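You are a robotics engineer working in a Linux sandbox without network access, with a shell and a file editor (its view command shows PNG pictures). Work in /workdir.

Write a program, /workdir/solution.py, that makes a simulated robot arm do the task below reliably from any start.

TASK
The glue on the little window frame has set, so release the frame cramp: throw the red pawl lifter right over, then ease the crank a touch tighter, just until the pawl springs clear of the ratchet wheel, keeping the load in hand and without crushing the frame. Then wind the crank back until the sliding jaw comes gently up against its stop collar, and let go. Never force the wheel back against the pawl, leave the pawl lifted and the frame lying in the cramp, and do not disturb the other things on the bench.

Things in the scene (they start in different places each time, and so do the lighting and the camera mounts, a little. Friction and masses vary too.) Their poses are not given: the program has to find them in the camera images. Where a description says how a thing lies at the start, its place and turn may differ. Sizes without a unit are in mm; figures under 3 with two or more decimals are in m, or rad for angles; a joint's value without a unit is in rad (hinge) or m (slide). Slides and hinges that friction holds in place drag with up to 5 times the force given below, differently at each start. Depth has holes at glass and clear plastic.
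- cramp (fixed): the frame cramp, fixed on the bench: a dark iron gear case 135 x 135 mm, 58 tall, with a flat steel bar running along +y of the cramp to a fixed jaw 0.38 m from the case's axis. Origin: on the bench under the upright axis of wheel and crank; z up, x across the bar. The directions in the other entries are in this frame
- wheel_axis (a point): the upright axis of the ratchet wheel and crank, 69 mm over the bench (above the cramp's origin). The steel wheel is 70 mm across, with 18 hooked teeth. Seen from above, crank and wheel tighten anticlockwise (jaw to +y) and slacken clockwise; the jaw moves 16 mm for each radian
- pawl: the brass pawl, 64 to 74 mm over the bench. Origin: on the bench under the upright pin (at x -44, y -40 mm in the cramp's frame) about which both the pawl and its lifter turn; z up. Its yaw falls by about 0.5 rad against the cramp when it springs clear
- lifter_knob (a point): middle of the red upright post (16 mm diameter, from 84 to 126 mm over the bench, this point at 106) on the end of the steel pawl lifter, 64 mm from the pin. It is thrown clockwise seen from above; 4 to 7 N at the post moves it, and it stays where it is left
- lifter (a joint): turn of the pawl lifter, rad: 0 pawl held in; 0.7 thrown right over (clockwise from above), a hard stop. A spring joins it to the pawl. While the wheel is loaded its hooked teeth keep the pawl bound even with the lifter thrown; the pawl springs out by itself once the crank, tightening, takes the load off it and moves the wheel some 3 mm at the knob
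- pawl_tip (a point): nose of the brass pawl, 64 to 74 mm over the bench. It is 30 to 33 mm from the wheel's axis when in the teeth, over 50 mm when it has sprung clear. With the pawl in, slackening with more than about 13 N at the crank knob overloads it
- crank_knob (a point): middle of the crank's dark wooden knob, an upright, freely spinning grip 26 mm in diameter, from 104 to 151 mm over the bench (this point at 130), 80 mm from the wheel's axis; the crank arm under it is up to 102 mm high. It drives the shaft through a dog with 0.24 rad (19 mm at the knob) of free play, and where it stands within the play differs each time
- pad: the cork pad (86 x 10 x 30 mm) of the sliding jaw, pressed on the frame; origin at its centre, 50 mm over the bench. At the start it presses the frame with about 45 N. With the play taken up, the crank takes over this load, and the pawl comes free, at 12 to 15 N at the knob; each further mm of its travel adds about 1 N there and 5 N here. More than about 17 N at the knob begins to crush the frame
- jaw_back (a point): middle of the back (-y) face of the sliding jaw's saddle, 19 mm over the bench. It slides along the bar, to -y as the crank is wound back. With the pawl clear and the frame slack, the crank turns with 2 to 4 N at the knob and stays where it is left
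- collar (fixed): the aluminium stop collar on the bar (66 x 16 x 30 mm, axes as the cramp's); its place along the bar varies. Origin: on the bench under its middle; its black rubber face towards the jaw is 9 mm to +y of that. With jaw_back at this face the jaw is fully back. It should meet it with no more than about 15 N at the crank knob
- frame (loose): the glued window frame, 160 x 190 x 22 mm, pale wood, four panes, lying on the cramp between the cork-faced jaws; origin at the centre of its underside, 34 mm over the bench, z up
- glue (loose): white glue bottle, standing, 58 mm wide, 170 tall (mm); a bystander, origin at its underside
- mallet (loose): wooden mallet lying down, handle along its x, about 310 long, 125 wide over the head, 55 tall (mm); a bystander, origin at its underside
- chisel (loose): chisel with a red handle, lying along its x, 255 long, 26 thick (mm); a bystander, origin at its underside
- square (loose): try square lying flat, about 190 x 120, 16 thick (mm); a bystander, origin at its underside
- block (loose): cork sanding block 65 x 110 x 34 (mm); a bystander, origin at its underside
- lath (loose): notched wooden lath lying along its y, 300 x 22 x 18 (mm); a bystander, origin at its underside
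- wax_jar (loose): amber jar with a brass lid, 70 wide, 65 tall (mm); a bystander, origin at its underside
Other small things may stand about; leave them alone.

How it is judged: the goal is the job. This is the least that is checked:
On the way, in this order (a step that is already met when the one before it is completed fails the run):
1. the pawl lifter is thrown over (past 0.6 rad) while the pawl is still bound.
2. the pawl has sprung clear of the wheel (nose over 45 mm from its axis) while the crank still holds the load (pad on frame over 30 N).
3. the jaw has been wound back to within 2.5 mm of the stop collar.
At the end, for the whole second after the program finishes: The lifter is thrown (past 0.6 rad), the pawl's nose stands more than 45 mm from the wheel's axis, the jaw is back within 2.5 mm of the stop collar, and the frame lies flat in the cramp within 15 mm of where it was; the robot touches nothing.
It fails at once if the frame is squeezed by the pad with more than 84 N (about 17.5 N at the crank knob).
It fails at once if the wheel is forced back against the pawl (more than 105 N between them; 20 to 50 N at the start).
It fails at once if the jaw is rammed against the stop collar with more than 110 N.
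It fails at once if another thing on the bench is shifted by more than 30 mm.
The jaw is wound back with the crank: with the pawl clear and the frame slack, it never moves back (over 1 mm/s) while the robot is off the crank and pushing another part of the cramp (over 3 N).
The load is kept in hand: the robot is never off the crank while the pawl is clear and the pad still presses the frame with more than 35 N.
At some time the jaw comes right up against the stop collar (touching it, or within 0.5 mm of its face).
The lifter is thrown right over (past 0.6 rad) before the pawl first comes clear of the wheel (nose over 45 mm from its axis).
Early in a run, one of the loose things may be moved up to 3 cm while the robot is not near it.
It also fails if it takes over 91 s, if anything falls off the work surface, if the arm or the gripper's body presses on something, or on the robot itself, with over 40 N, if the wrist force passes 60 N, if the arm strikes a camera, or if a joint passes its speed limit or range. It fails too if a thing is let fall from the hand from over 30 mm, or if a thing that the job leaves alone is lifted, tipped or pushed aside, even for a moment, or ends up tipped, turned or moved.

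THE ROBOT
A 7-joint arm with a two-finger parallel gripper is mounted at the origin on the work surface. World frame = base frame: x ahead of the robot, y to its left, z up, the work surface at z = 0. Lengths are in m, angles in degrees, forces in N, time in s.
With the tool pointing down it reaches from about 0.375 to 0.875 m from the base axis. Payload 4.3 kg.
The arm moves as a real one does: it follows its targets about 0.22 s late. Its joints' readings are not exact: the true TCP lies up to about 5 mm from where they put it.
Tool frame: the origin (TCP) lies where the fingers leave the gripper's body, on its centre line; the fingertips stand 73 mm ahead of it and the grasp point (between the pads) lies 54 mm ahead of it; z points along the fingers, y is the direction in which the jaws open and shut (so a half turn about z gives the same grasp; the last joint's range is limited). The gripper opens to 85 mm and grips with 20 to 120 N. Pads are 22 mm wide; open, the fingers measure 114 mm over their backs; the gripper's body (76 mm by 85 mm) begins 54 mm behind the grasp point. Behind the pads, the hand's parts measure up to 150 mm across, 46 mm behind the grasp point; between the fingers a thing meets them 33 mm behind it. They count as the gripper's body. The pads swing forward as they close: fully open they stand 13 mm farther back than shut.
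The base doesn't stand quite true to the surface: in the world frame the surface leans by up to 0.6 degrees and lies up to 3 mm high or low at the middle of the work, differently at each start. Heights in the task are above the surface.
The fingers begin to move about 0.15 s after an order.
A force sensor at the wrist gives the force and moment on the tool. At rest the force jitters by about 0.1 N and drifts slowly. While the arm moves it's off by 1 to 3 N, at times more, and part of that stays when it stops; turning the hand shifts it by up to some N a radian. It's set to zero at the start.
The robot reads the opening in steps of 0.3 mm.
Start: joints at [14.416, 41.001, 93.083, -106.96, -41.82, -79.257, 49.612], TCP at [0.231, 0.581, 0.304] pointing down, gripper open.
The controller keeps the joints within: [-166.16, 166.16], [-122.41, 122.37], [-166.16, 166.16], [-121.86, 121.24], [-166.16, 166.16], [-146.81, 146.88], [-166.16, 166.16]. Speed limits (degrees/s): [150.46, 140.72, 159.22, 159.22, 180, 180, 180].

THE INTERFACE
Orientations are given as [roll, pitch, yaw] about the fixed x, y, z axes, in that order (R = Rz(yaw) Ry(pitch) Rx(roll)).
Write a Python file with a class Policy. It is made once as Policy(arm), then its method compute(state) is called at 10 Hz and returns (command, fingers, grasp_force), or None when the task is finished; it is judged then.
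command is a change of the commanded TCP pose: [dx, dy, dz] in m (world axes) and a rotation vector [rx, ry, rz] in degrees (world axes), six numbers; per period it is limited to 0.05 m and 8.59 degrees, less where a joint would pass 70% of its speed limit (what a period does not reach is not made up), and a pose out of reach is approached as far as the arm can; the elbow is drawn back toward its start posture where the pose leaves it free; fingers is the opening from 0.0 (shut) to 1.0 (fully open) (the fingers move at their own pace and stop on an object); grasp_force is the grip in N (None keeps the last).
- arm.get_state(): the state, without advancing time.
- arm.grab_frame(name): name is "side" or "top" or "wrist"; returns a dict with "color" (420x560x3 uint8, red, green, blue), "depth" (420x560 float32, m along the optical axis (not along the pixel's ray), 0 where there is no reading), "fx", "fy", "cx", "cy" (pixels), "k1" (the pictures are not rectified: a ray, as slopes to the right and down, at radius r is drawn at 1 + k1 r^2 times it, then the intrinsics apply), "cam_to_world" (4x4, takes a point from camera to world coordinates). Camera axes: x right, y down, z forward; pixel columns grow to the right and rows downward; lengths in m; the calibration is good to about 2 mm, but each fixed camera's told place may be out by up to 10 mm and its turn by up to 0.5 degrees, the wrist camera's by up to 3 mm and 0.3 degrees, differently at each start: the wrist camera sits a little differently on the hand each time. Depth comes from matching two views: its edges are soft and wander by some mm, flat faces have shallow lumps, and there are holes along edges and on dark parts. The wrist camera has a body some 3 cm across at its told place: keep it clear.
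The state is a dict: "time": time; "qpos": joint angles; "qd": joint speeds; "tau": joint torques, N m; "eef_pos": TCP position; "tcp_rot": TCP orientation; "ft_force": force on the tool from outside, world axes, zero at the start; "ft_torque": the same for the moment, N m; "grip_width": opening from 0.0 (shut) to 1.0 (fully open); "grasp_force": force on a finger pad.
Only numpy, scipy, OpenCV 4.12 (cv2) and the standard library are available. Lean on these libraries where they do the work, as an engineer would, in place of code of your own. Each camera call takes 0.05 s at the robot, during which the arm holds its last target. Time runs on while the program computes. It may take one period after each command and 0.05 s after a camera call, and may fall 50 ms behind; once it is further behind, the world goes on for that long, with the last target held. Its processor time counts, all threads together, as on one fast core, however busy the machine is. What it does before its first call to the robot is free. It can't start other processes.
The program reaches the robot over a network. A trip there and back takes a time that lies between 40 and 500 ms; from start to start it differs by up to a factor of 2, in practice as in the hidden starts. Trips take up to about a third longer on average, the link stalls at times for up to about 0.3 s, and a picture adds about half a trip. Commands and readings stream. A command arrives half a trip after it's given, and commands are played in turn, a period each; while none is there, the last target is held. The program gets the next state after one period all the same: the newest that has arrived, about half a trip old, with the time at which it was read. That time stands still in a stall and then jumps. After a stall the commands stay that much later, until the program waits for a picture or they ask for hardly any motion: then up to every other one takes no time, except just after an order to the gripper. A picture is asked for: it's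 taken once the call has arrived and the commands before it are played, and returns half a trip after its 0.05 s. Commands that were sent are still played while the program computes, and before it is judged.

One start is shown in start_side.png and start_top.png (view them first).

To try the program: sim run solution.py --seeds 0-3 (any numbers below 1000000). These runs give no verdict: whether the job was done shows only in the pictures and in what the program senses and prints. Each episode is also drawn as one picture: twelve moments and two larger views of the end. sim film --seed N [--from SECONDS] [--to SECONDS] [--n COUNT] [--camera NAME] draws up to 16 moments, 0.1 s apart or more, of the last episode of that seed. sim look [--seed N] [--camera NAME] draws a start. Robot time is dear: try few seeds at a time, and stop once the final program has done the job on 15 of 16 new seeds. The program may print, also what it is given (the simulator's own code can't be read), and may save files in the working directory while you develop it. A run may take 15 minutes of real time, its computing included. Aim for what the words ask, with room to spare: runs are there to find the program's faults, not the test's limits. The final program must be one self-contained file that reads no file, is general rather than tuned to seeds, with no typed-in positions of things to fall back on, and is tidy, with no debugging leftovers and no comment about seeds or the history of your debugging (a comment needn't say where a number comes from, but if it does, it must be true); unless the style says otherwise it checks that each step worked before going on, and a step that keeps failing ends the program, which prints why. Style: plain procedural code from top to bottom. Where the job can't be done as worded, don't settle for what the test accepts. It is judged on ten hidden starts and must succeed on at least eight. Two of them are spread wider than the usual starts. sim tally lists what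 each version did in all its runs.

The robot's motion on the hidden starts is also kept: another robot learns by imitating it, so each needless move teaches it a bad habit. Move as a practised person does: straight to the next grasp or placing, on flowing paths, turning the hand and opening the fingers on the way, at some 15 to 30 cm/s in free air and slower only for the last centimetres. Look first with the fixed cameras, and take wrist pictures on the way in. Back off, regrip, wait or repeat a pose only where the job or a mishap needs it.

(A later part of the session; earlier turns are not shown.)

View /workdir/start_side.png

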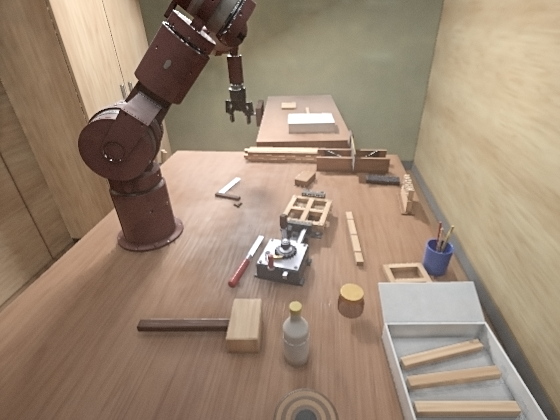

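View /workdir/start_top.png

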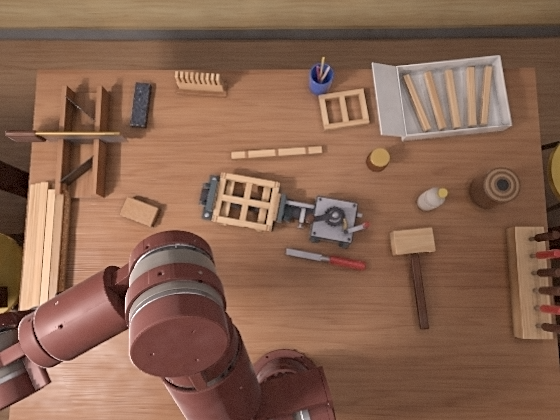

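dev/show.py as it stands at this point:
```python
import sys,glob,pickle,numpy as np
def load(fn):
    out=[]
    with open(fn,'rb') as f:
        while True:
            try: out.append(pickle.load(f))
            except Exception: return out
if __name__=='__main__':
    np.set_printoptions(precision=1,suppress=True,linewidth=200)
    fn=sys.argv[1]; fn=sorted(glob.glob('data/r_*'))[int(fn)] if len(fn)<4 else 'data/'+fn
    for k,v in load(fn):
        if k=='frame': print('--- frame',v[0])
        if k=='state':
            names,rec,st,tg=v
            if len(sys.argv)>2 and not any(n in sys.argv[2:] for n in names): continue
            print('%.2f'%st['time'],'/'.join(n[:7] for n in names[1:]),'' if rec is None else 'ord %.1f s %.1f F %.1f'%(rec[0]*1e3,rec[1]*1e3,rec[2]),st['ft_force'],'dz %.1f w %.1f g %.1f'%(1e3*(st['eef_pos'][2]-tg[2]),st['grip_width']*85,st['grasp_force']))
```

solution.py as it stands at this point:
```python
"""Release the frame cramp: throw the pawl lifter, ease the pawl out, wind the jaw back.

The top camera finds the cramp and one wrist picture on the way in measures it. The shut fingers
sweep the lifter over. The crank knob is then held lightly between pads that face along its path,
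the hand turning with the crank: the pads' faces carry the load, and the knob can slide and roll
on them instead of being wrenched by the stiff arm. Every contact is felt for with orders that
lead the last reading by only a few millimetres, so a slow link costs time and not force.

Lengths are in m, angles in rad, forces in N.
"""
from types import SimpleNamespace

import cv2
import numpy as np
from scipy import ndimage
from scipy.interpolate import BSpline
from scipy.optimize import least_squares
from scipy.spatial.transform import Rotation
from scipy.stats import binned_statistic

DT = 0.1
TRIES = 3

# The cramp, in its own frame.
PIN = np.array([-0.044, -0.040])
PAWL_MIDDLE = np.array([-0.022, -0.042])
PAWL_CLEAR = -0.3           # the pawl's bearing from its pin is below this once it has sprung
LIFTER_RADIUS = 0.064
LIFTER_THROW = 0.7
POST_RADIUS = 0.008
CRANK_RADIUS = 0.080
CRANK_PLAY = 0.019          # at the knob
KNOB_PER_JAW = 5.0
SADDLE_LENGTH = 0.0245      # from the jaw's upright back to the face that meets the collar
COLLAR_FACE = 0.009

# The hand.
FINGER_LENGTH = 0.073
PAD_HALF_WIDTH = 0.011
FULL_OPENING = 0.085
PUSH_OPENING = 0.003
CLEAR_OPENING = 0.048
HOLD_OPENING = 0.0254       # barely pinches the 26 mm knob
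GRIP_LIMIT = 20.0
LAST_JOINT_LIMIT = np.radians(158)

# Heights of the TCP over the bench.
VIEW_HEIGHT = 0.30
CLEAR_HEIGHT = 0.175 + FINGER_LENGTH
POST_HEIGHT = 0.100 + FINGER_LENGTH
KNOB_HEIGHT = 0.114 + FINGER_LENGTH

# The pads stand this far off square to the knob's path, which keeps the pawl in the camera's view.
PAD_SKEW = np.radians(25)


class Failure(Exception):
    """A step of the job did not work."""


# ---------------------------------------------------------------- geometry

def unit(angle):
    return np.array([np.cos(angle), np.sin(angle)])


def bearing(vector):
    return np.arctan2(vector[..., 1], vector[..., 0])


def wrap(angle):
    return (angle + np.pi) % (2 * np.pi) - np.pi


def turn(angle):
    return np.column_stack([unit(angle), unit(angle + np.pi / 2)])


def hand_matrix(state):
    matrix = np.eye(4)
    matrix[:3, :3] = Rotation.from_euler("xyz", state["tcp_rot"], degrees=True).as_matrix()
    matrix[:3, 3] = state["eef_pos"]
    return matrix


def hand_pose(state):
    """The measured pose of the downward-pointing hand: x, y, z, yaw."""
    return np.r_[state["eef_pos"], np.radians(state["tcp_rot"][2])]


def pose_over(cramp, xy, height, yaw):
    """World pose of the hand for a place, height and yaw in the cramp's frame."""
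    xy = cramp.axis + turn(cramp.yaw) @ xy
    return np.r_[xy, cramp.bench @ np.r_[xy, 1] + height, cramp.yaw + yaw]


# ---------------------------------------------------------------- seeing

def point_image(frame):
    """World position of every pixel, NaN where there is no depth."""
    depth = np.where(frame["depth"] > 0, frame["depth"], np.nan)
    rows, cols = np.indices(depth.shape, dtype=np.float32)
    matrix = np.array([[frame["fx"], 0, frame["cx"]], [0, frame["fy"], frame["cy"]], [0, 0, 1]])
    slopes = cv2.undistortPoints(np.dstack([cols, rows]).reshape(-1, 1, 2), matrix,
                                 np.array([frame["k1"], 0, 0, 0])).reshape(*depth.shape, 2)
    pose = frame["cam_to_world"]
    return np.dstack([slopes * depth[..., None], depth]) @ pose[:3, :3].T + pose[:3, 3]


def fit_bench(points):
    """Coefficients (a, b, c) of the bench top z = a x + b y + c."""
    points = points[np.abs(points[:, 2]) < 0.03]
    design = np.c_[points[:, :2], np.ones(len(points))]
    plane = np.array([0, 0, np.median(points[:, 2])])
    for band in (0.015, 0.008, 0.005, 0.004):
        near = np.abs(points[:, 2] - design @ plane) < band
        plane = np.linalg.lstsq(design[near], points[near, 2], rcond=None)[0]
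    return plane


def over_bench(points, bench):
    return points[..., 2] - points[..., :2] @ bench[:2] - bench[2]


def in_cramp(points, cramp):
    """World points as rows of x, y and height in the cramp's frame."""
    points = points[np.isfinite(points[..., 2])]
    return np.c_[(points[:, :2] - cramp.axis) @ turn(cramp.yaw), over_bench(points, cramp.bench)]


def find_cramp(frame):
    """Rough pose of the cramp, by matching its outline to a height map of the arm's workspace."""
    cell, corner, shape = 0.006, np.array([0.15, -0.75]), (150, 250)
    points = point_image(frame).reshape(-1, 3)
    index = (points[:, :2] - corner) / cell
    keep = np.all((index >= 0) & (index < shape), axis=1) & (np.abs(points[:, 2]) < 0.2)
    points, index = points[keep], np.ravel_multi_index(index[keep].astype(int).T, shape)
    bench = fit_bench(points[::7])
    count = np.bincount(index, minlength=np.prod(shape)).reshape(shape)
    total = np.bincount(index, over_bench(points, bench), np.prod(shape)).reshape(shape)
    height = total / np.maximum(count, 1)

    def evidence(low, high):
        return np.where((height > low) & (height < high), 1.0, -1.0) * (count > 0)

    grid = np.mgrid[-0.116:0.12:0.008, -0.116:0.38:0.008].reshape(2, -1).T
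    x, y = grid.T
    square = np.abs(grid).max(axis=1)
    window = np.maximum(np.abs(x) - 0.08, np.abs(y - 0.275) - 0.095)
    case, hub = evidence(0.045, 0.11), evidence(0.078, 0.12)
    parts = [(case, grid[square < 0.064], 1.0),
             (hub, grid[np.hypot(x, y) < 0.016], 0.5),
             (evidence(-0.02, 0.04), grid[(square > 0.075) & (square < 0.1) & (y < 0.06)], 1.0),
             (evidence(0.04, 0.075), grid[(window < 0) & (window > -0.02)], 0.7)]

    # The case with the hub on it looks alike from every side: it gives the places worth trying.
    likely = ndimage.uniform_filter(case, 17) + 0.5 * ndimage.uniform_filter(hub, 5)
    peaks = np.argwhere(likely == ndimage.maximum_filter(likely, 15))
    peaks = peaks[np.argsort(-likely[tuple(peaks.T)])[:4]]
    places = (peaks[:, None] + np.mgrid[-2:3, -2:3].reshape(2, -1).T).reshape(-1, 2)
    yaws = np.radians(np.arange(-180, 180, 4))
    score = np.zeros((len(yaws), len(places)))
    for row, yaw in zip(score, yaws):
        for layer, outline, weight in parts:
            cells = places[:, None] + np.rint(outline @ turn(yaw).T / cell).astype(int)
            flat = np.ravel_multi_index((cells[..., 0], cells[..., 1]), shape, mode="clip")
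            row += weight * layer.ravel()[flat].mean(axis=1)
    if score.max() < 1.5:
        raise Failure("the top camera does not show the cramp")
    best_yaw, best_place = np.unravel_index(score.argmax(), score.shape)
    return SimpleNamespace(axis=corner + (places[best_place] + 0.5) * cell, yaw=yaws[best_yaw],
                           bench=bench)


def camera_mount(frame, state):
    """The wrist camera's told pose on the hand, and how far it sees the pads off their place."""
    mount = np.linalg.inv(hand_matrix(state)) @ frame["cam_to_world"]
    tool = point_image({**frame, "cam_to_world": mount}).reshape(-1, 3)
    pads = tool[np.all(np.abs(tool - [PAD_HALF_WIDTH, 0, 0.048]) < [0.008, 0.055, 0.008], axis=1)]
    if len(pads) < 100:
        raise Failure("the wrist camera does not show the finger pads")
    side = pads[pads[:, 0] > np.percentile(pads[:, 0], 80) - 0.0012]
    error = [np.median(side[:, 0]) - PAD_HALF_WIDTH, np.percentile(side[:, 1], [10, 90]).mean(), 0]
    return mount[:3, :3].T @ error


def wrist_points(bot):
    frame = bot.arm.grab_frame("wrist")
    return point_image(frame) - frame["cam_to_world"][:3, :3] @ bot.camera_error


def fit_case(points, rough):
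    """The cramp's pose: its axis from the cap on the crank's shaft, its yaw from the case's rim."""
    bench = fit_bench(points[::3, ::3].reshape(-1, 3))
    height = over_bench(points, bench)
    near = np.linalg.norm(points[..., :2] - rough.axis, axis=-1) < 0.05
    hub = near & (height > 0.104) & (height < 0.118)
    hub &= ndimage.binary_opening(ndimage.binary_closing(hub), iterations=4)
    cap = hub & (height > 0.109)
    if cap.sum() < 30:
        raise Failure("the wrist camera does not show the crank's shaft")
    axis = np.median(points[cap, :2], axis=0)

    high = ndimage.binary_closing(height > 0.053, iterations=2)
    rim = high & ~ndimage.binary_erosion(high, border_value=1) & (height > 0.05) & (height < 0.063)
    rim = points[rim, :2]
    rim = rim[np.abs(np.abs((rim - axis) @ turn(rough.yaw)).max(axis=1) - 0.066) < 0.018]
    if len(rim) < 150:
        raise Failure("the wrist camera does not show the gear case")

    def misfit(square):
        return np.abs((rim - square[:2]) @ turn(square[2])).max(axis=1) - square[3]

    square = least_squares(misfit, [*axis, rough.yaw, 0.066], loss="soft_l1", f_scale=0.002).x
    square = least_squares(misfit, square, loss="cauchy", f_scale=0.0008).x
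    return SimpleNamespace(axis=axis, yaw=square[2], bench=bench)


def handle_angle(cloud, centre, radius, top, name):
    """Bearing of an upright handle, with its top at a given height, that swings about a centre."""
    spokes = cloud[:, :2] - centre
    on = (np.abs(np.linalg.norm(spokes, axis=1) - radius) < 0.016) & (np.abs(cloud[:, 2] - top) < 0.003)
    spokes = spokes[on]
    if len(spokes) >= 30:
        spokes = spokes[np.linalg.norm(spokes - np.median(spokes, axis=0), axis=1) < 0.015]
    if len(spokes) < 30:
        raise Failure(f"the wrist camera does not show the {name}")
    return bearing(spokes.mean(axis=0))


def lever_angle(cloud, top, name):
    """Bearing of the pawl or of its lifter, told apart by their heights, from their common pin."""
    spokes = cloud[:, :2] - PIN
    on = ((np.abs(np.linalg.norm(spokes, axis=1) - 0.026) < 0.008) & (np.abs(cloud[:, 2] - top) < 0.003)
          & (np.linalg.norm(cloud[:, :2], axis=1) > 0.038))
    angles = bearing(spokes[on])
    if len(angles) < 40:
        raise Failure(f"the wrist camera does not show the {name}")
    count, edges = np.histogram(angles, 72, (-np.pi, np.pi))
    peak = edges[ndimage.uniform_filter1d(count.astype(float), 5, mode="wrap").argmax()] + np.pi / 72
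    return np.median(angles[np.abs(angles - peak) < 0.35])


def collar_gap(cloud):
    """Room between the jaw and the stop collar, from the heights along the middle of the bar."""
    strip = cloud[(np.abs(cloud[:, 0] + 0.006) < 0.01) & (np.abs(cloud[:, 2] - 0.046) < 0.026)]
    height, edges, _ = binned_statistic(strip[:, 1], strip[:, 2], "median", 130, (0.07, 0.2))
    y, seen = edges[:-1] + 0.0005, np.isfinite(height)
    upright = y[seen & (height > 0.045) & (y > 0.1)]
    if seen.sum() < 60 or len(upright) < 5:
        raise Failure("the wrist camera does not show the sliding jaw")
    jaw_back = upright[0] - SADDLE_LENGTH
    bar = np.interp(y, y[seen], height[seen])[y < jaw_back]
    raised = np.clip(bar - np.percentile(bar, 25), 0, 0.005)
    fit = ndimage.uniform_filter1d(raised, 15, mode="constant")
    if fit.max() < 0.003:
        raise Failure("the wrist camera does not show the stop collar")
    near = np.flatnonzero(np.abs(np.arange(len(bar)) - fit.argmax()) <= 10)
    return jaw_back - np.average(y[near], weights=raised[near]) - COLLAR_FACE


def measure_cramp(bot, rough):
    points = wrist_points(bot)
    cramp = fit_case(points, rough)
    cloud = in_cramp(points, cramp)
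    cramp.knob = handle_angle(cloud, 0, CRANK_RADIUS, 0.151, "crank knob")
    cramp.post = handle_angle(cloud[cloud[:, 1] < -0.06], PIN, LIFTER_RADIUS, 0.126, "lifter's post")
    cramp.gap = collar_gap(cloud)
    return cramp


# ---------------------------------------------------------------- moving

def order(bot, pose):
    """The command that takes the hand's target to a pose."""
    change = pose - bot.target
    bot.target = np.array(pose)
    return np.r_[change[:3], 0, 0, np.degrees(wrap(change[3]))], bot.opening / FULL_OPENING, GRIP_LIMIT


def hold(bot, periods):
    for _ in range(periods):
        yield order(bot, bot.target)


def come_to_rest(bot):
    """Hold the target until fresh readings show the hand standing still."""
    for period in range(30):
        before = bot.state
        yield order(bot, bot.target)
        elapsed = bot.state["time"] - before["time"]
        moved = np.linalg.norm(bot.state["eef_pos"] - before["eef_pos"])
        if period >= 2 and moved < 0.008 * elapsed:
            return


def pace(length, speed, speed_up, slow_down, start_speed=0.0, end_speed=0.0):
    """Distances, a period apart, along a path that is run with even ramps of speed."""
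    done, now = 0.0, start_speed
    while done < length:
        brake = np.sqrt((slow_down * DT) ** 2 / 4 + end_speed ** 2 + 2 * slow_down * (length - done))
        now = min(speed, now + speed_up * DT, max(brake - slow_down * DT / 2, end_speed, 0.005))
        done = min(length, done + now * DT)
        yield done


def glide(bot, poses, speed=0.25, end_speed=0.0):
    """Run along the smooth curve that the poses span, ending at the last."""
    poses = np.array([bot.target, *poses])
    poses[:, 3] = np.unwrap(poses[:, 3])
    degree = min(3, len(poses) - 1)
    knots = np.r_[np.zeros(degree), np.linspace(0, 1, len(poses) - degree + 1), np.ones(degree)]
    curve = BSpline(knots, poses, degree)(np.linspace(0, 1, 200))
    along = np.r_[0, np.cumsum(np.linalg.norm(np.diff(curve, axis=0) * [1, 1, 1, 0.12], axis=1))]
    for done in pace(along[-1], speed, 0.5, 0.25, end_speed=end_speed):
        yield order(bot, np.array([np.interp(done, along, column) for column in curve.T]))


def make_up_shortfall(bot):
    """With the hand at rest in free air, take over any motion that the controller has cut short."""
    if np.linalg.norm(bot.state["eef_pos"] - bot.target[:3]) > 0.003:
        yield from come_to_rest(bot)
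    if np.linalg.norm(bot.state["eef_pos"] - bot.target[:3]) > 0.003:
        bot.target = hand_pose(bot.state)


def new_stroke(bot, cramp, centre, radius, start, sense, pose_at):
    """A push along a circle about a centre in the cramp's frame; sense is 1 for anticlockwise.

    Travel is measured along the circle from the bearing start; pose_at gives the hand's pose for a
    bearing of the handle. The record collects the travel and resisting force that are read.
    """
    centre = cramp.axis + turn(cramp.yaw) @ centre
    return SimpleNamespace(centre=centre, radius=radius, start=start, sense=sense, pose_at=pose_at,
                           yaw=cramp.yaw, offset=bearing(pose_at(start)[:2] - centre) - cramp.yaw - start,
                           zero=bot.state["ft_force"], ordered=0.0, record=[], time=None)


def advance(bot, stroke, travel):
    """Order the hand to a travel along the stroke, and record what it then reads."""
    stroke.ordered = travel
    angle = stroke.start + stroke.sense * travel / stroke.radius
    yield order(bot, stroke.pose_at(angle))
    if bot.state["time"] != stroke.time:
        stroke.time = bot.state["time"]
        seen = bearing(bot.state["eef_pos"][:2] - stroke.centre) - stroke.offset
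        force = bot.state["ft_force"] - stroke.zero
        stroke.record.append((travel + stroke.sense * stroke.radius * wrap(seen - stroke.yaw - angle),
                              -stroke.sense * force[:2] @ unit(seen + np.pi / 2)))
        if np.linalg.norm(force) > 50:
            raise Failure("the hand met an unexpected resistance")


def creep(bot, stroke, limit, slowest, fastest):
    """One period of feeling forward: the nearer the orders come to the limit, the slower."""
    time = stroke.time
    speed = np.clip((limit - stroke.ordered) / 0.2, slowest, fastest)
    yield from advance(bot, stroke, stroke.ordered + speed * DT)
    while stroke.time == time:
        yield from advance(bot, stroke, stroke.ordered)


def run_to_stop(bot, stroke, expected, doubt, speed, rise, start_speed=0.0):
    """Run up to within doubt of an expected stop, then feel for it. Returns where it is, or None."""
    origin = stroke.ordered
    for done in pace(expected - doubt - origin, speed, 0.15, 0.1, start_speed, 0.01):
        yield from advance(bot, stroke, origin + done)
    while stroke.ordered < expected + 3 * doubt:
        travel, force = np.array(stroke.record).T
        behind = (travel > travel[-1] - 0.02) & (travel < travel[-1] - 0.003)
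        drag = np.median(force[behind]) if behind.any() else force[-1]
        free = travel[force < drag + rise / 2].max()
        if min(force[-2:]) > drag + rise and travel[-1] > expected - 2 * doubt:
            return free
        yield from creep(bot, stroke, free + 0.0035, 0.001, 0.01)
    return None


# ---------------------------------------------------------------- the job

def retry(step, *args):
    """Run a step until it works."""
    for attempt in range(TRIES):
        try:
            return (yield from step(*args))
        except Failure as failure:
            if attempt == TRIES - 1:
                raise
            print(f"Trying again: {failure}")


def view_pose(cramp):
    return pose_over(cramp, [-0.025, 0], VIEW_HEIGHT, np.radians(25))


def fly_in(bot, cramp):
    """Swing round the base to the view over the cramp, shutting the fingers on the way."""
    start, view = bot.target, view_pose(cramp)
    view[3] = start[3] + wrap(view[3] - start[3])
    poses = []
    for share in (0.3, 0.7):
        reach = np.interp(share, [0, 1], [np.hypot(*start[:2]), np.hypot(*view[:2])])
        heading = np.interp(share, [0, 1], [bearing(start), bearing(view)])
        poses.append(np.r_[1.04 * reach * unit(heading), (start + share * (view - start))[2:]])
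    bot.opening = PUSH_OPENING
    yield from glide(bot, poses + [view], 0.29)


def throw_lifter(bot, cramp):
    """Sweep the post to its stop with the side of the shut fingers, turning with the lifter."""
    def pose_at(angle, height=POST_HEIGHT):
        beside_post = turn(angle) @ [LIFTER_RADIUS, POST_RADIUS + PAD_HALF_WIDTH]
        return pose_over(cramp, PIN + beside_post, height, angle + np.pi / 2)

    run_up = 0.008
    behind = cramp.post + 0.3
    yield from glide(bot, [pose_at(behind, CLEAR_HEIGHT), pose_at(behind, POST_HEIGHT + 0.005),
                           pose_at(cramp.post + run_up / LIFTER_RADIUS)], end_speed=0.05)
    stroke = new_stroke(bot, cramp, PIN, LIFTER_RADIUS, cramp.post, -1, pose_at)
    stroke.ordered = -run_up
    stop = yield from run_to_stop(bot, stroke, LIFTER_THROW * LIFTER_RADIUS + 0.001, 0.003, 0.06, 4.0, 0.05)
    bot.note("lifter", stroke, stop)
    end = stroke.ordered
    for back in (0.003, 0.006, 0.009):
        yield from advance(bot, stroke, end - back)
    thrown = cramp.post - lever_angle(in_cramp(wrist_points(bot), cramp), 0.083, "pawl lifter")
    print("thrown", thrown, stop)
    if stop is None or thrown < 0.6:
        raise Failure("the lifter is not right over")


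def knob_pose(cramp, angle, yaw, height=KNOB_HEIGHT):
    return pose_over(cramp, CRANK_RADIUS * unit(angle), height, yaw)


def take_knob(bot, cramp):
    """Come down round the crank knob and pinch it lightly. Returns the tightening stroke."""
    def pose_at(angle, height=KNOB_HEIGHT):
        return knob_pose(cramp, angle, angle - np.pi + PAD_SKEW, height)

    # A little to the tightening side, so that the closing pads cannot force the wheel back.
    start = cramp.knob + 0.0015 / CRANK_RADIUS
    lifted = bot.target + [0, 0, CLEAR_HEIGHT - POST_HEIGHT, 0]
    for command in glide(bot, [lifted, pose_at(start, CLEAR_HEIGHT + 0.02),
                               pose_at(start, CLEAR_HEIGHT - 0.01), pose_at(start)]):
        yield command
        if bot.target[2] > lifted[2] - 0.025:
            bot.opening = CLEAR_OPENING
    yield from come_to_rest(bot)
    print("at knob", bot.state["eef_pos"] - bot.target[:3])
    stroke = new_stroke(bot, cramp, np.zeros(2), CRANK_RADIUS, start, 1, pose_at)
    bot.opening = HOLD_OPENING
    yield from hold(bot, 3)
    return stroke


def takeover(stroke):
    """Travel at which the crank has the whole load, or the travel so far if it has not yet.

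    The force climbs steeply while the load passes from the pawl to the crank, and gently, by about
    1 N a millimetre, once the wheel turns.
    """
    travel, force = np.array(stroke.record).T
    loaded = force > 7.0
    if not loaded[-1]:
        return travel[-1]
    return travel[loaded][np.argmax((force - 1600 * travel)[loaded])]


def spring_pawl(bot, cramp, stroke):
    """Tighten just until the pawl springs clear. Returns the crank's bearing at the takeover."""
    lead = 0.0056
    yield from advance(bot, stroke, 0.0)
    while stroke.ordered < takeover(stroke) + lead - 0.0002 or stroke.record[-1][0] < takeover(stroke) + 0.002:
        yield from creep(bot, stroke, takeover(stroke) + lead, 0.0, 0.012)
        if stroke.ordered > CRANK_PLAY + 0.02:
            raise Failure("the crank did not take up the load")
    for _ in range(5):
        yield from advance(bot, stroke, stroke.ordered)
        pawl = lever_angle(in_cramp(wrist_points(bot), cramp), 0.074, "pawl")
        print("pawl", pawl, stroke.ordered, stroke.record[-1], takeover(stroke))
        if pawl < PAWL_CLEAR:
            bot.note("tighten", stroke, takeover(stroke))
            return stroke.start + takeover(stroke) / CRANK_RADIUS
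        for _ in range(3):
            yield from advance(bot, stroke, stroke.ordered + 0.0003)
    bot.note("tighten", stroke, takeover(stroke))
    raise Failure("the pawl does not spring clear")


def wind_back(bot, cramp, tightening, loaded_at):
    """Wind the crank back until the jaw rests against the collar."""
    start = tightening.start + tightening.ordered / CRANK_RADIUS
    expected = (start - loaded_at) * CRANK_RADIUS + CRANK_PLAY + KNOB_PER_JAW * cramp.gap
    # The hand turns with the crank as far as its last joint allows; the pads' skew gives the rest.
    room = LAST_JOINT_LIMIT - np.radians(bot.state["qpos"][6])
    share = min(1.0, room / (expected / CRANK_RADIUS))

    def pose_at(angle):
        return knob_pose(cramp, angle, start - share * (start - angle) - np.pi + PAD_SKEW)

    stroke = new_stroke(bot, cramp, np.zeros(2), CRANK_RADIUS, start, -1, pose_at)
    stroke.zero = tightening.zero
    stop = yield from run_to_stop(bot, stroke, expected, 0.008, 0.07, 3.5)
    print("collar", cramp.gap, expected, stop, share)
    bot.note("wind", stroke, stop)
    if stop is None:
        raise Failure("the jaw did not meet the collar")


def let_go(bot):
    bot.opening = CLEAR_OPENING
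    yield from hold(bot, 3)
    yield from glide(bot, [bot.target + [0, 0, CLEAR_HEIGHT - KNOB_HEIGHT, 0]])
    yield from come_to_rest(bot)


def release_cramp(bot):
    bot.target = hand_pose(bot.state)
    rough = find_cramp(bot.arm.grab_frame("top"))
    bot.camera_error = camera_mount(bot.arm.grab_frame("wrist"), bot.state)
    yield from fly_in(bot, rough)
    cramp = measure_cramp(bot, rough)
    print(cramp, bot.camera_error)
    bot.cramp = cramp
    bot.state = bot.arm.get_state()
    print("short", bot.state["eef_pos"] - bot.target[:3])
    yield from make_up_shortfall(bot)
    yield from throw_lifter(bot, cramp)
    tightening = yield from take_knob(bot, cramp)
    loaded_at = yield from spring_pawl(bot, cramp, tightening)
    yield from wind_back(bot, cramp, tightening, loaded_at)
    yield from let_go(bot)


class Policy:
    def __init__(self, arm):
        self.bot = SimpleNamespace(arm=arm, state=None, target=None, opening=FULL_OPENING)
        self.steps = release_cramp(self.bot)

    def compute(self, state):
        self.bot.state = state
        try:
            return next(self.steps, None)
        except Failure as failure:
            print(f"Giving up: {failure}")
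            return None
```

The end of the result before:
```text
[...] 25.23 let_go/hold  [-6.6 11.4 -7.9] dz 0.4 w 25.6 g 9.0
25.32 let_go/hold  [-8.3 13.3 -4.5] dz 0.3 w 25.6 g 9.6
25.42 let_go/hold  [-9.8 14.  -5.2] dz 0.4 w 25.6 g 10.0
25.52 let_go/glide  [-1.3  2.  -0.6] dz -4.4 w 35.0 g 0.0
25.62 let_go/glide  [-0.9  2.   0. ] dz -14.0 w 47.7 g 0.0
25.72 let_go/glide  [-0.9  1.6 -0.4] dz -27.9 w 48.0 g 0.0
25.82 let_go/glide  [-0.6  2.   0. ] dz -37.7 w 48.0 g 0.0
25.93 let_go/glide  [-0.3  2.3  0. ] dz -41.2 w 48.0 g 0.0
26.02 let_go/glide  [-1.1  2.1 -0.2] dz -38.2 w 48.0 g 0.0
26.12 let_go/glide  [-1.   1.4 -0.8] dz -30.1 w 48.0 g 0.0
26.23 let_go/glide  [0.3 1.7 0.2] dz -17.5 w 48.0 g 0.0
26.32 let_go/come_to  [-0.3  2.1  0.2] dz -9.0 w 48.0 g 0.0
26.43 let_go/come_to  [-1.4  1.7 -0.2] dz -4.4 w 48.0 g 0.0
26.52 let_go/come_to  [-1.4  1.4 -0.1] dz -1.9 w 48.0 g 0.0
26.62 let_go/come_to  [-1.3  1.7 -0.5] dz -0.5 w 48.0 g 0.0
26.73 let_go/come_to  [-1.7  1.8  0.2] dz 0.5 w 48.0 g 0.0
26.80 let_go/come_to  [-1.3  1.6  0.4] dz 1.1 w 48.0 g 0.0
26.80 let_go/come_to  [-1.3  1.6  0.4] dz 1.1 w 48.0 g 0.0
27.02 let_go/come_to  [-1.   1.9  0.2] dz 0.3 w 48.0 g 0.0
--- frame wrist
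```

```bash
cd /workdir; python3 - <<'E'
s=open('solution.py').read()
head=s[:s.index("def creep(")]
tail='''def creep(bot, stroke, speed):
    """One period of feeling forward. Nothing more is ordered until a fresh reading has come."""
    time = stroke.time
    yield from advance(bot, stroke, stroke.ordered + speed * DT)
    while stroke.time == time:
        yield from advance(bot, stroke, stroke.ordered)


def run_up_to(bot, stroke, travel, speed, start_speed=0.0):
    origin = stroke.ordered
    for done in pace(travel - origin, speed, 0.15, 0.1, start_speed, 0.008):
        yield from advance(bot, stroke, origin + done)


def feel_for_stop(bot, stroke, farthest, speed):
    """Creep on until the force rises clearly above the running drag. Returns the travel there."""
    while stroke.ordered < farthest:
        travel, force = np.array(stroke.record).T
        behind = (travel > travel[-1] - 0.02) & (travel < travel[-1] - 0.002)
        rise = force[-2:] - (np.median(force[behind]) if behind.any() else force[0])
        if rise[-1] > 5.0 and rise[0] > 2.0:
            return travel[-1]
        yield from creep(bot, stroke, np.interp(rise[-1], [1.0, 3.0], [speed, 0.001]))
    return np.inf


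# ---------------------------------------------------------------- the job

def view_pose(cramp):
    return pose_over(cramp, [-0.025, 0], VIEW_HEIGHT, np.radians(25))


def fly_in(bot, cramp):
    """Swing round the base to the view over the cramp, shutting the fingers on the way."""
    start, view = bot.target, view_pose(cramp)
    view[3] = start[3] + wrap(view[3] - start[3])
    poses = []
    for share in (0.3, 0.7):
        reach = np.interp(share, [0, 1], [np.hypot(*start[:2]), np.hypot(*view[:2])])
        heading = np.interp(share, [0, 1], [bearing(start), bearing(view)])
        poses.append(np.r_[1.04 * reach * unit(heading), (start + share * (view - start))[2:]])
    bot.opening = PUSH_OPENING
    yield from glide(bot, poses + [view], 0.29)


def throw_lifter(bot, cramp):
    """Sweep the post to its stop with the side of the shut fingers, turning with the lifter."""
    def pose_at(angle, height=POST_HEIGHT):
        beside_post = turn(angle) @ [LIFTER_RADIUS, POST_RADIUS + PAD_HALF_WIDTH]
        return pose_over(cramp, PIN + beside_post, height, angle + np.pi / 2)

    run_up, above = 0.008, cramp.post + 0.25
    bot.opening = PUSH_OPENING
    yield from glide(bot, [pose_at(above, CLEAR_HEIGHT), pose_at(above, POST_HEIGHT + 0.005),
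                           pose_at(cramp.post + run_up / LIFTER_RADIUS)], end_speed=0.05)
    stroke = new_stroke(bot, cramp, PIN, LIFTER_RADIUS, cramp.post, -1, pose_at)
    stroke.ordered = -run_up
    expected = (cramp.post - LIFTER_STOP) * LIFTER_RADIUS
    yield from run_up_to(bot, stroke, expected + 0.001, 0.06, start_speed=0.05)
    stop = yield from feel_for_stop(bot, stroke, expected + 0.014, 0.005)
    print("lifter", expected, stop)
    for back in (0.002, 0.004):
        yield from advance(bot, stroke, stroke.ordered - back)
    if not -0.002 < stop - expected < 0.008:
        raise Failure("the lifter did not come up against its stop")


def knob_pose(cramp, angle, yaw, height=KNOB_HEIGHT):
    return pose_over(cramp, CRANK_RADIUS * unit(angle), height, yaw)


def take_knob(bot, cramp):
    """Come down round the crank knob and pinch it lightly. Returns the tightening stroke."""
    def pose_at(angle, height=KNOB_HEIGHT):
        return knob_pose(cramp, angle, angle - np.pi + PAD_SKEW, height)

    # A little to the tightening side, so that the closing pads cannot force the wheel back.
    start = cramp.knob + 0.0015 / CRANK_RADIUS
    above = pose_at(start, CLEAR_HEIGHT)
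    lifted = np.r_[bot.target[:2] + 0.008 * unit(bot.target[3]), above[2], bot.target[3]]
    for command in glide(bot, [lifted, pose_at(start, CLEAR_HEIGHT + 0.02),
                               pose_at(start, CLEAR_HEIGHT - 0.01), pose_at(start)]):
        yield command
        if bot.target[2] > above[2] - 0.025:
            bot.opening = CLEAR_OPENING
    yield from come_to_rest(bot)
    print("at knob", bot.state["eef_pos"] - bot.target[:3])
    if np.linalg.norm(bot.state["eef_pos"][:2] - bot.target[:2]) > 0.0025:
        bot.target = hand_pose(bot.state)
        yield from glide(bot, [pose_at(start)])
    stroke = new_stroke(bot, cramp, np.zeros(2), CRANK_RADIUS, start, 1, pose_at)
    bot.opening = HOLD_OPENING
    for _ in range(15):
        yield from advance(bot, stroke, 0.0)
        if bot.state["grasp_force"] > 1.0:
            return stroke
    raise Failure("the fingers did not find the crank knob")


def takeover(stroke):
    """Travel at which the crank has the whole load, or the travel so far if it has not yet.

    The force climbs steeply while the load passes from the pawl to the crank, and gently, by about
    1 N a millimetre, once the wheel turns.
    """
    travel, force = np.array(stroke.record).T
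    loaded = force > 8.5
    if not loaded[-1]:
        return travel[-1]
    return travel[loaded][np.argmax((force - 1600 * travel)[loaded])]


def spring_pawl(bot, cramp, stroke):
    """Take up the play and tighten just until the pawl is seen to be clear."""
    bot.has_load = True
    for past in (0.003, 0.004, 0.005, 0.006):
        while stroke.record[-1][0] < takeover(stroke) + past:
            # The orders never run far ahead of the takeover, however late the readings come.
            room = takeover(stroke) + 0.0055 - stroke.ordered
            yield from creep(bot, stroke, np.clip(room / 0.2, 0.002, 0.012))
            if stroke.ordered > CRANK_PLAY + 0.02:
                raise Failure("the crank did not take up the load")
            if stroke.record[-1][1] > 20:
                break
        pawl = lever_angle(in_cramp(wrist_points(bot), cramp), PAWL_TOP, "pawl")
        print("pawl", pawl, stroke.ordered, stroke.record[-1], takeover(stroke))
        if pawl < PAWL_CLEAR:
            return
    yield from run_up_to(bot, stroke, stroke.ordered, 0.01)
    raise Failure("the pawl does not spring clear")


def wind_back(bot, cramp, tightening):
    """Wind the crank back until the jaw rests against the collar."""
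    start = tightening.start + tightening.ordered / CRANK_RADIUS
    if bot.has_load:
        idle, doubt = tightening.ordered - takeover(tightening) + CRANK_PLAY, 0.005
    else:
        idle, doubt = CRANK_PLAY / 2, 0.005 + CRANK_PLAY / 2
    expected = idle + KNOB_PER_JAW * cramp.gap

    # The hand turns with the crank as far as its last joint allows; the pads' skew gives the rest.
    room = LAST_JOINT_LIMIT - np.radians(bot.state["qpos"][6])
    share = min(1.0, room * CRANK_RADIUS / expected)

    def pose_at(angle):
        return knob_pose(cramp, angle, start - share * (start - angle) - np.pi + PAD_SKEW)

    stroke = new_stroke(bot, cramp, np.zeros(2), CRANK_RADIUS, start, -1, pose_at)
    stroke.zero = tightening.zero
    yield from advance(bot, stroke, 0.0)
    yield from run_up_to(bot, stroke, expected - doubt, 0.07)
    bot.has_load = False
    stop = yield from feel_for_stop(bot, stroke, expected + doubt + 0.025, 0.004)
    print("collar", cramp.gap, expected, stop, stop - expected, share)
    if abs(stop - expected) > doubt + 0.01:
        raise Failure("the jaw did not come up against the collar where it should")


def let_go(bot, cramp):
    """Open the fingers and lift the hand clear."""
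    bot.opening = max(bot.opening, CLEAR_OPENING if bot.opening > PUSH_OPENING else 0)
    for _ in range(15):
        yield order(bot, bot.target)
        if bot.state["grip_width"] * FULL_OPENING > bot.opening - 0.02:
            break
    else:
        raise Failure("the fingers do not open")
    clear = pose_over(cramp, [0, 0], CLEAR_HEIGHT, 0)[2]
    if bot.target[2] < clear:
        yield from glide(bot, [np.r_[bot.target[:2], clear, bot.target[3]]])


def do_what_is_left(bot, cramp):
    if cramp.post > LIFTER_STOP + 0.06:
        yield from throw_lifter(bot, cramp)
    tightening = yield from take_knob(bot, cramp)
    if cramp.pawl > PAWL_CLEAR:
        yield from spring_pawl(bot, cramp, tightening)
    yield from wind_back(bot, cramp, tightening)
    yield from let_go(bot, cramp)


def release_cramp(bot):
    bot.target = hand_pose(bot.state)
    cramp = find_cramp(bot.arm.grab_frame("top"))
    bot.camera_error = camera_mount(bot.arm.grab_frame("wrist"), bot.state)
    yield from fly_in(bot, cramp)
    for attempt in range(1, TRIES + 1):
        try:
            cramp = measure_cramp(bot, cramp)
            print(cramp, bot.camera_error)
            bot.state = bot.arm.get_state()
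            print("short", bot.state["eef_pos"] - bot.target[:3])
            yield from make_up_shortfall(bot)
            yield from do_what_is_left(bot, cramp)
            return
        except Failure as failure:
            if attempt == TRIES or bot.has_load:
                raise
            print(f"Looking again: {failure}")
        yield from let_go(bot, cramp)
        yield from glide(bot, [view_pose(cramp)])


class Policy:
    def __init__(self, arm):
        self.bot = SimpleNamespace(arm=arm, state=None, target=None, opening=FULL_OPENING,
                                   camera_error=None, has_load=False)
        self.steps = release_cramp(self.bot)

    def compute(self, state):
        self.bot.state = state
        try:
            return next(self.steps, None)
        except Failure as failure:
            print(f"Giving up: {failure}")
            return None
'''
head=head.replace("PAWL_MIDDLE = np.array([-0.022, -0.042])\n","PAWL_TOP = 0.074\n").replace("LIFTER_THROW = 0.7\n","LIFTER_STOP = -1.77         # the lifter's bearing from the pin when it is thrown right over\n")
head=head.replace("SADDLE_LENGTH = 0.0245 ","SADDLE_LENGTH = 0.0235 ").replace("HOLD_OPENING = 0.0254","HOLD_OPENING = 0.0255")
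head=head.replace("    cramp.gap = collar_gap(cloud)\n","    cramp.pawl = lever_angle(cloud, PAWL_TOP, \"pawl\")\n    cramp.gap = collar_gap(cloud)\n")
open('solution.py','w').write(head+tail)
E
cat > dev/summ.py <<'E'
import sys; sys.path.insert(0,'dev')
from show import *
for fn in sorted(glob.glob('data/r_*'))[-int(sys.argv[1]):]:
    L=load(fn); S=[v for k,v in L if k=='state']
    def ph(n): return [v for v in S if n in v[0]]
    def dur(n): p=ph(n); return len(p)/10
    def F(n,also=None):
        x=[v[1][2] for v in ph(n) if v[1] and (also is None or also in v[0])]; return np.array(x if x else [np.nan])
    cr=[v for k,v in L if k=='cramp']
    out=fn[5:]+' T %.1f'%S[-1][2]['time']
    if cr:
        cr=cr[0]; out+=' xy %.2f %.2f yaw %.0f knob %.0f post %.3f gap %.1f'%(*cr['axis'],np.degrees(cr['yaw']),np.degrees(cr['knob']),cr['post'],cr['gap']*1e3)
        tk=ph('take_knob'); z=[v for v in tk if 'advance' in v[0]]
        if z:
            zero=z[0][2]['ft_force']; kn=z[0][3]
            ft=lambda v:(v[2]['ft_force']-zero)[:2]@np.array([[0,-1],[1,0]])@((v[2]['eef_pos'][:2]-cr['axis'])/0.08)
            lg=ph('let_go'); wb=ph('wind_back')
            low=[np.linalg.norm(v[2]['eef_pos'][:2]-kn[:2]) for v in tk[8:] if v[2]['eef_pos'][2]<kn[2]+0.042 and np.linalg.norm(v[2]['eef_pos'][:2]-kn[:2])<0.08]
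            out+='\n   lifter drag %.1f feel %.1fs | descent off %.1f grip Ft %.1f..%.1f pinch %.1f | tighten %.1fs max %.1f | drag %.1f feel %.1fs stopF %.1f | q7 %.0f q4 %.1f maxF %.0f'%(np.median(F('throw_lifter','feel_for_stop')),len(F('throw_lifter','feel_for_stop'))/10,1e3*max(low),min(ft(v) for v in z+ph('spring_pawl')[:3]),max(ft(v) for v in z+ph('spring_pawl')[:3]),ph('spring_pawl')[2][2]['grasp_force'] if len(ph('spring_pawl'))>2 else -1,dur('spring_pawl'),max([ft(v) for v in ph('spring_pawl')+wb[:8]]+[0]),np.median(F('wind_back','feel_for_stop')),len(F('wind_back','feel_for_stop'))/10,max([-ft(v) for v in wb[-3:]+lg]+[0]),max(v[2]['qpos'][6] for v in S),min(v[2]['qpos'][3] for v in S),max(np.linalg.norm(v[2]['ft_force']) for v in S))
    print(out)
E
sim run dev/wrap.py --seeds 2-5; python3 dev/summ.py 4
```

```text
seed 2: ran (23.75 s, 0.19 s of it while the program computed)
  peaks (forces smoothed over 0.04 s; joint_speed as a share of its limit): {'wrist_N': 25.23, 'joint_speed': 0.45}
  printed:
    r_1799227678703_7714.pkl
    namespace(axis=array([ 0.4704, -0.2136]), yaw=np.float64(-0.17566921161440302), bench=array([-0.0009,  0.0133, -0.0023]), knob=np.float64(1.93976856631544), post=np.float64(-1.0507160397515873), pawl=np.float64(0.09807455661816848), gap=np.float64(0.017580823162832708)) [0.0011 0.001  0.0003]
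    short [0.001  0.0025 0.0005]
    lifter 0.046034173455898414 0.0469724082216502
    at knob [0.0005 0.0002 0.0015]
    pawl -0.07002556494769252 0.019412697832217905 (np.float64(0.01652336571162066), np.float64(13.714457189708359)) 0.013458452363352257
    pawl -0.4926138185248363 0.020812697832217897 (np.float64(0.01759406888628605), np.float64(16.749354676008476)) 0.013458452363352257
    collar 0.017580823162832708 0.11425836128302919 0.11591073947354703 0.0016523781905178475 1.0
    done at 20.4 s
    END pawl -0.40 lifter 0.73
    END gap 0.4
seed 3: ran (25.07 s, 0.15 s of it while the program computed)
  peaks (forces smoothed over 0.04 s; joint_speed as a share of its limit): {'wrist_N': 26.1, 'joint_speed': 0.49}
  printed:
    r_1799227678704_7717.pkl
    namespace(axis=array([ 0.4979, -0.1306]), yaw=np.float64(0.026293455876872252), bench=array([ 0.0034,  0.0127, -0.0063]), knob=np.float64(1.9398157446426905), post=np.float64(-1.0695361363321783), pawl=np.float64(0.10307624874342738), gap=np.float64(0.02186125529211346)) [ 0.0007 -0.0009 -0.0003]
    short [0.0012 0.0045 0.0003]
    lifter 0.04482968727474059 0.046643404536691475
    at knob [ 0.0007 -0.      0.0017]
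    pawl -0.09376615039397436 0.02021425662706607 (np.float64(0.01710179427806173), np.float64(13.067431950052326)) 0.01401158706877335
    pawl -0.5221998315184063 0.021214256627066063 (np.float64(0.018046577407661815), np.float64(15.282069950093087)) 0.01401158706877335
    collar 0.02186125529211346 0.13550894601886002 0.14074641225387158 0.005237466235011562 1.0
    done at 21.7 s
    END pawl -0.43 lifter 0.71
    END the wrist camera does not show the sliding jaw
seed 4: ran (26.22 s, 0.21 s of it while the program computed)
  peaks (forces smoothed over 0.04 s; joint_speed as a share of its limit): {'wrist_N': 32.83, 'joint_speed': 0.31}
  printed:
    r_1799227678706_7721.pkl
    namespace(axis=array([ 0.6509, -0.197 ]), yaw=np.float64(-0.17090359070315622), bench=array([-0.0122,  0.0083,  0.0044]), knob=np.float64(1.9340848598640603), post=np.float64(-1.057306515282569), pawl=np.float64(0.10704664648605286), gap=np.float64(0.02235727519999208)) [ 0.0005 -0.0012 -0.0004]
    short [0.0003 0.002  0.0004]
    lifter 0.045612383021915594 0.04683190652753667
    at knob [-0.     -0.0009  0.0009]
    pawl -0.006992748825362428 0.017911860397281515 (np.float64(0.01513832938745518), np.float64(12.719058095004184)) 0.011958584413300286
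    pawl -0.045972030641778364 0.01891186039728151 (np.float64(0.016090738489626413), np.float64(13.454368037899334)) 0.011958584413300286
    pawl -0.4545235883062769 0.0205118603972815 (np.float64(0.017212696844361684), np.float64(16.513801682551456)) 0.011958584413300286
    collar 0.02235727519999208 0.13933965198394163 0.14401338747385262 0.004673735489910985 0.7671763084169803
    done at 22.9 s
    END pawl -0.44 lifter 0.74
    END gap -0.4
seed 5: ran (23.71 s, 0.2 s of it while the program computed)
  peaks (forces smoothed over 0.04 s; joint_speed as a share of its limit): {'wrist_N': 49.02, 'joint_speed': 0.33}
  printed:
    r_1799227678704_7722.pkl
    namespace(axis=array([0.5581, 0.0571]), yaw=np.float64(-0.09748271033790225), bench=array([-0.0072,  0.0158, -0.004 ]), knob=np.float64(1.9410950434540197), post=np.float64(-1.057630848252867), pawl=np.float64(0.09761854978247461), gap=np.float64(0.023065996177362567)) [ 0.0013 -0.0025 -0.0008]
    short [-0.0001  0.0035  0.0006]
    lifter 0.04559162571181652 0.047632319219341863
    at knob [0.0003 0.0002 0.0015]
    pawl -0.08205251904775049 0.01913179428145815 (np.float64(0.016780050804434246), np.float64(12.762369304083814)) 0.013407593411174095
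    pawl -0.10545635871032154 0.019531794281458147 (np.float64(0.017415237954281067), np.float64(13.358492183715436)) 0.013407593411174095
    pawl -0.5130750686970634 0.021331794281458136 (np.float64(0.018478758726132416), np.float64(16.615195068504946)) 0.013407593411174095
    collar 0.023065996177362567 0.1422541817570969 0.14444859960133533 0.0021944178442384332 0.796188439489867
    done at 20.4 s
    END pawl -0.41 lifter 0.72
    END the wrist camera does not show the sliding jaw
seed 2 drawn, picture: /workdir/pics/film_12_2.png
seed 3 drawn, picture: /workdir/pics/film_12_3.png
seed 4 drawn, picture: /workdir/pics/film_12_4.png
seed 5 drawn, picture: /workdir/pics/film_12_5.png
4 run
r_1799227678703_7714.pkl T 20.4 xy 0.47 -0.21 yaw -10 knob 111 post -1.051 gap 17.6
   lifter drag 7.1 feel 0.9s | descent off 1.8 grip Ft -0.3..1.0 pinch 4.1 | tighten 3.1s max 0.5 | drag 1.7 feel 2.6s stopF 1.0 | q7 133 q4 -121.6 maxF 25
r_1799227678704_7717.pkl T 21.7 xy 0.50 -0.13 yaw 2 knob 111 post -1.070 gap 21.9
   lifter drag 8.2 feel 1.1s | descent off 3.3 grip Ft -1.1..0.3 pinch 5.4 | tighten 3.3s max 0.0 | drag 1.5 feel 3.1s stopF 0.0 | q7 151 q4 -121.7 maxF 27
r_1799227678704_7722.pkl T 20.4 xy 0.56 0.06 yaw -6 knob 111 post -1.058 gap 23.1
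   lifter drag 17.5 feel 0.9s | descent off 4.7 grip Ft -0.3..3.7 pinch 3.2 | tighten 3.2s max 3.7 | drag 1.0 feel 2.6s stopF 1.0 | q7 159 q4 -121.6 maxF 50
r_1799227678706_7721.pkl T 22.9 xy 0.65 -0.20 yaw -10 knob 111 post -1.057 gap 22.4
   lifter drag 5.8 feel 1.0s | descent off 4.4 grip Ft -1.3..0.2 pinch 4.2 | tighten 3.6s max 0.0 | drag 1.1 feel 3.8s stopF 0.4 | q7 148 q4 -113.4 maxF 32
```

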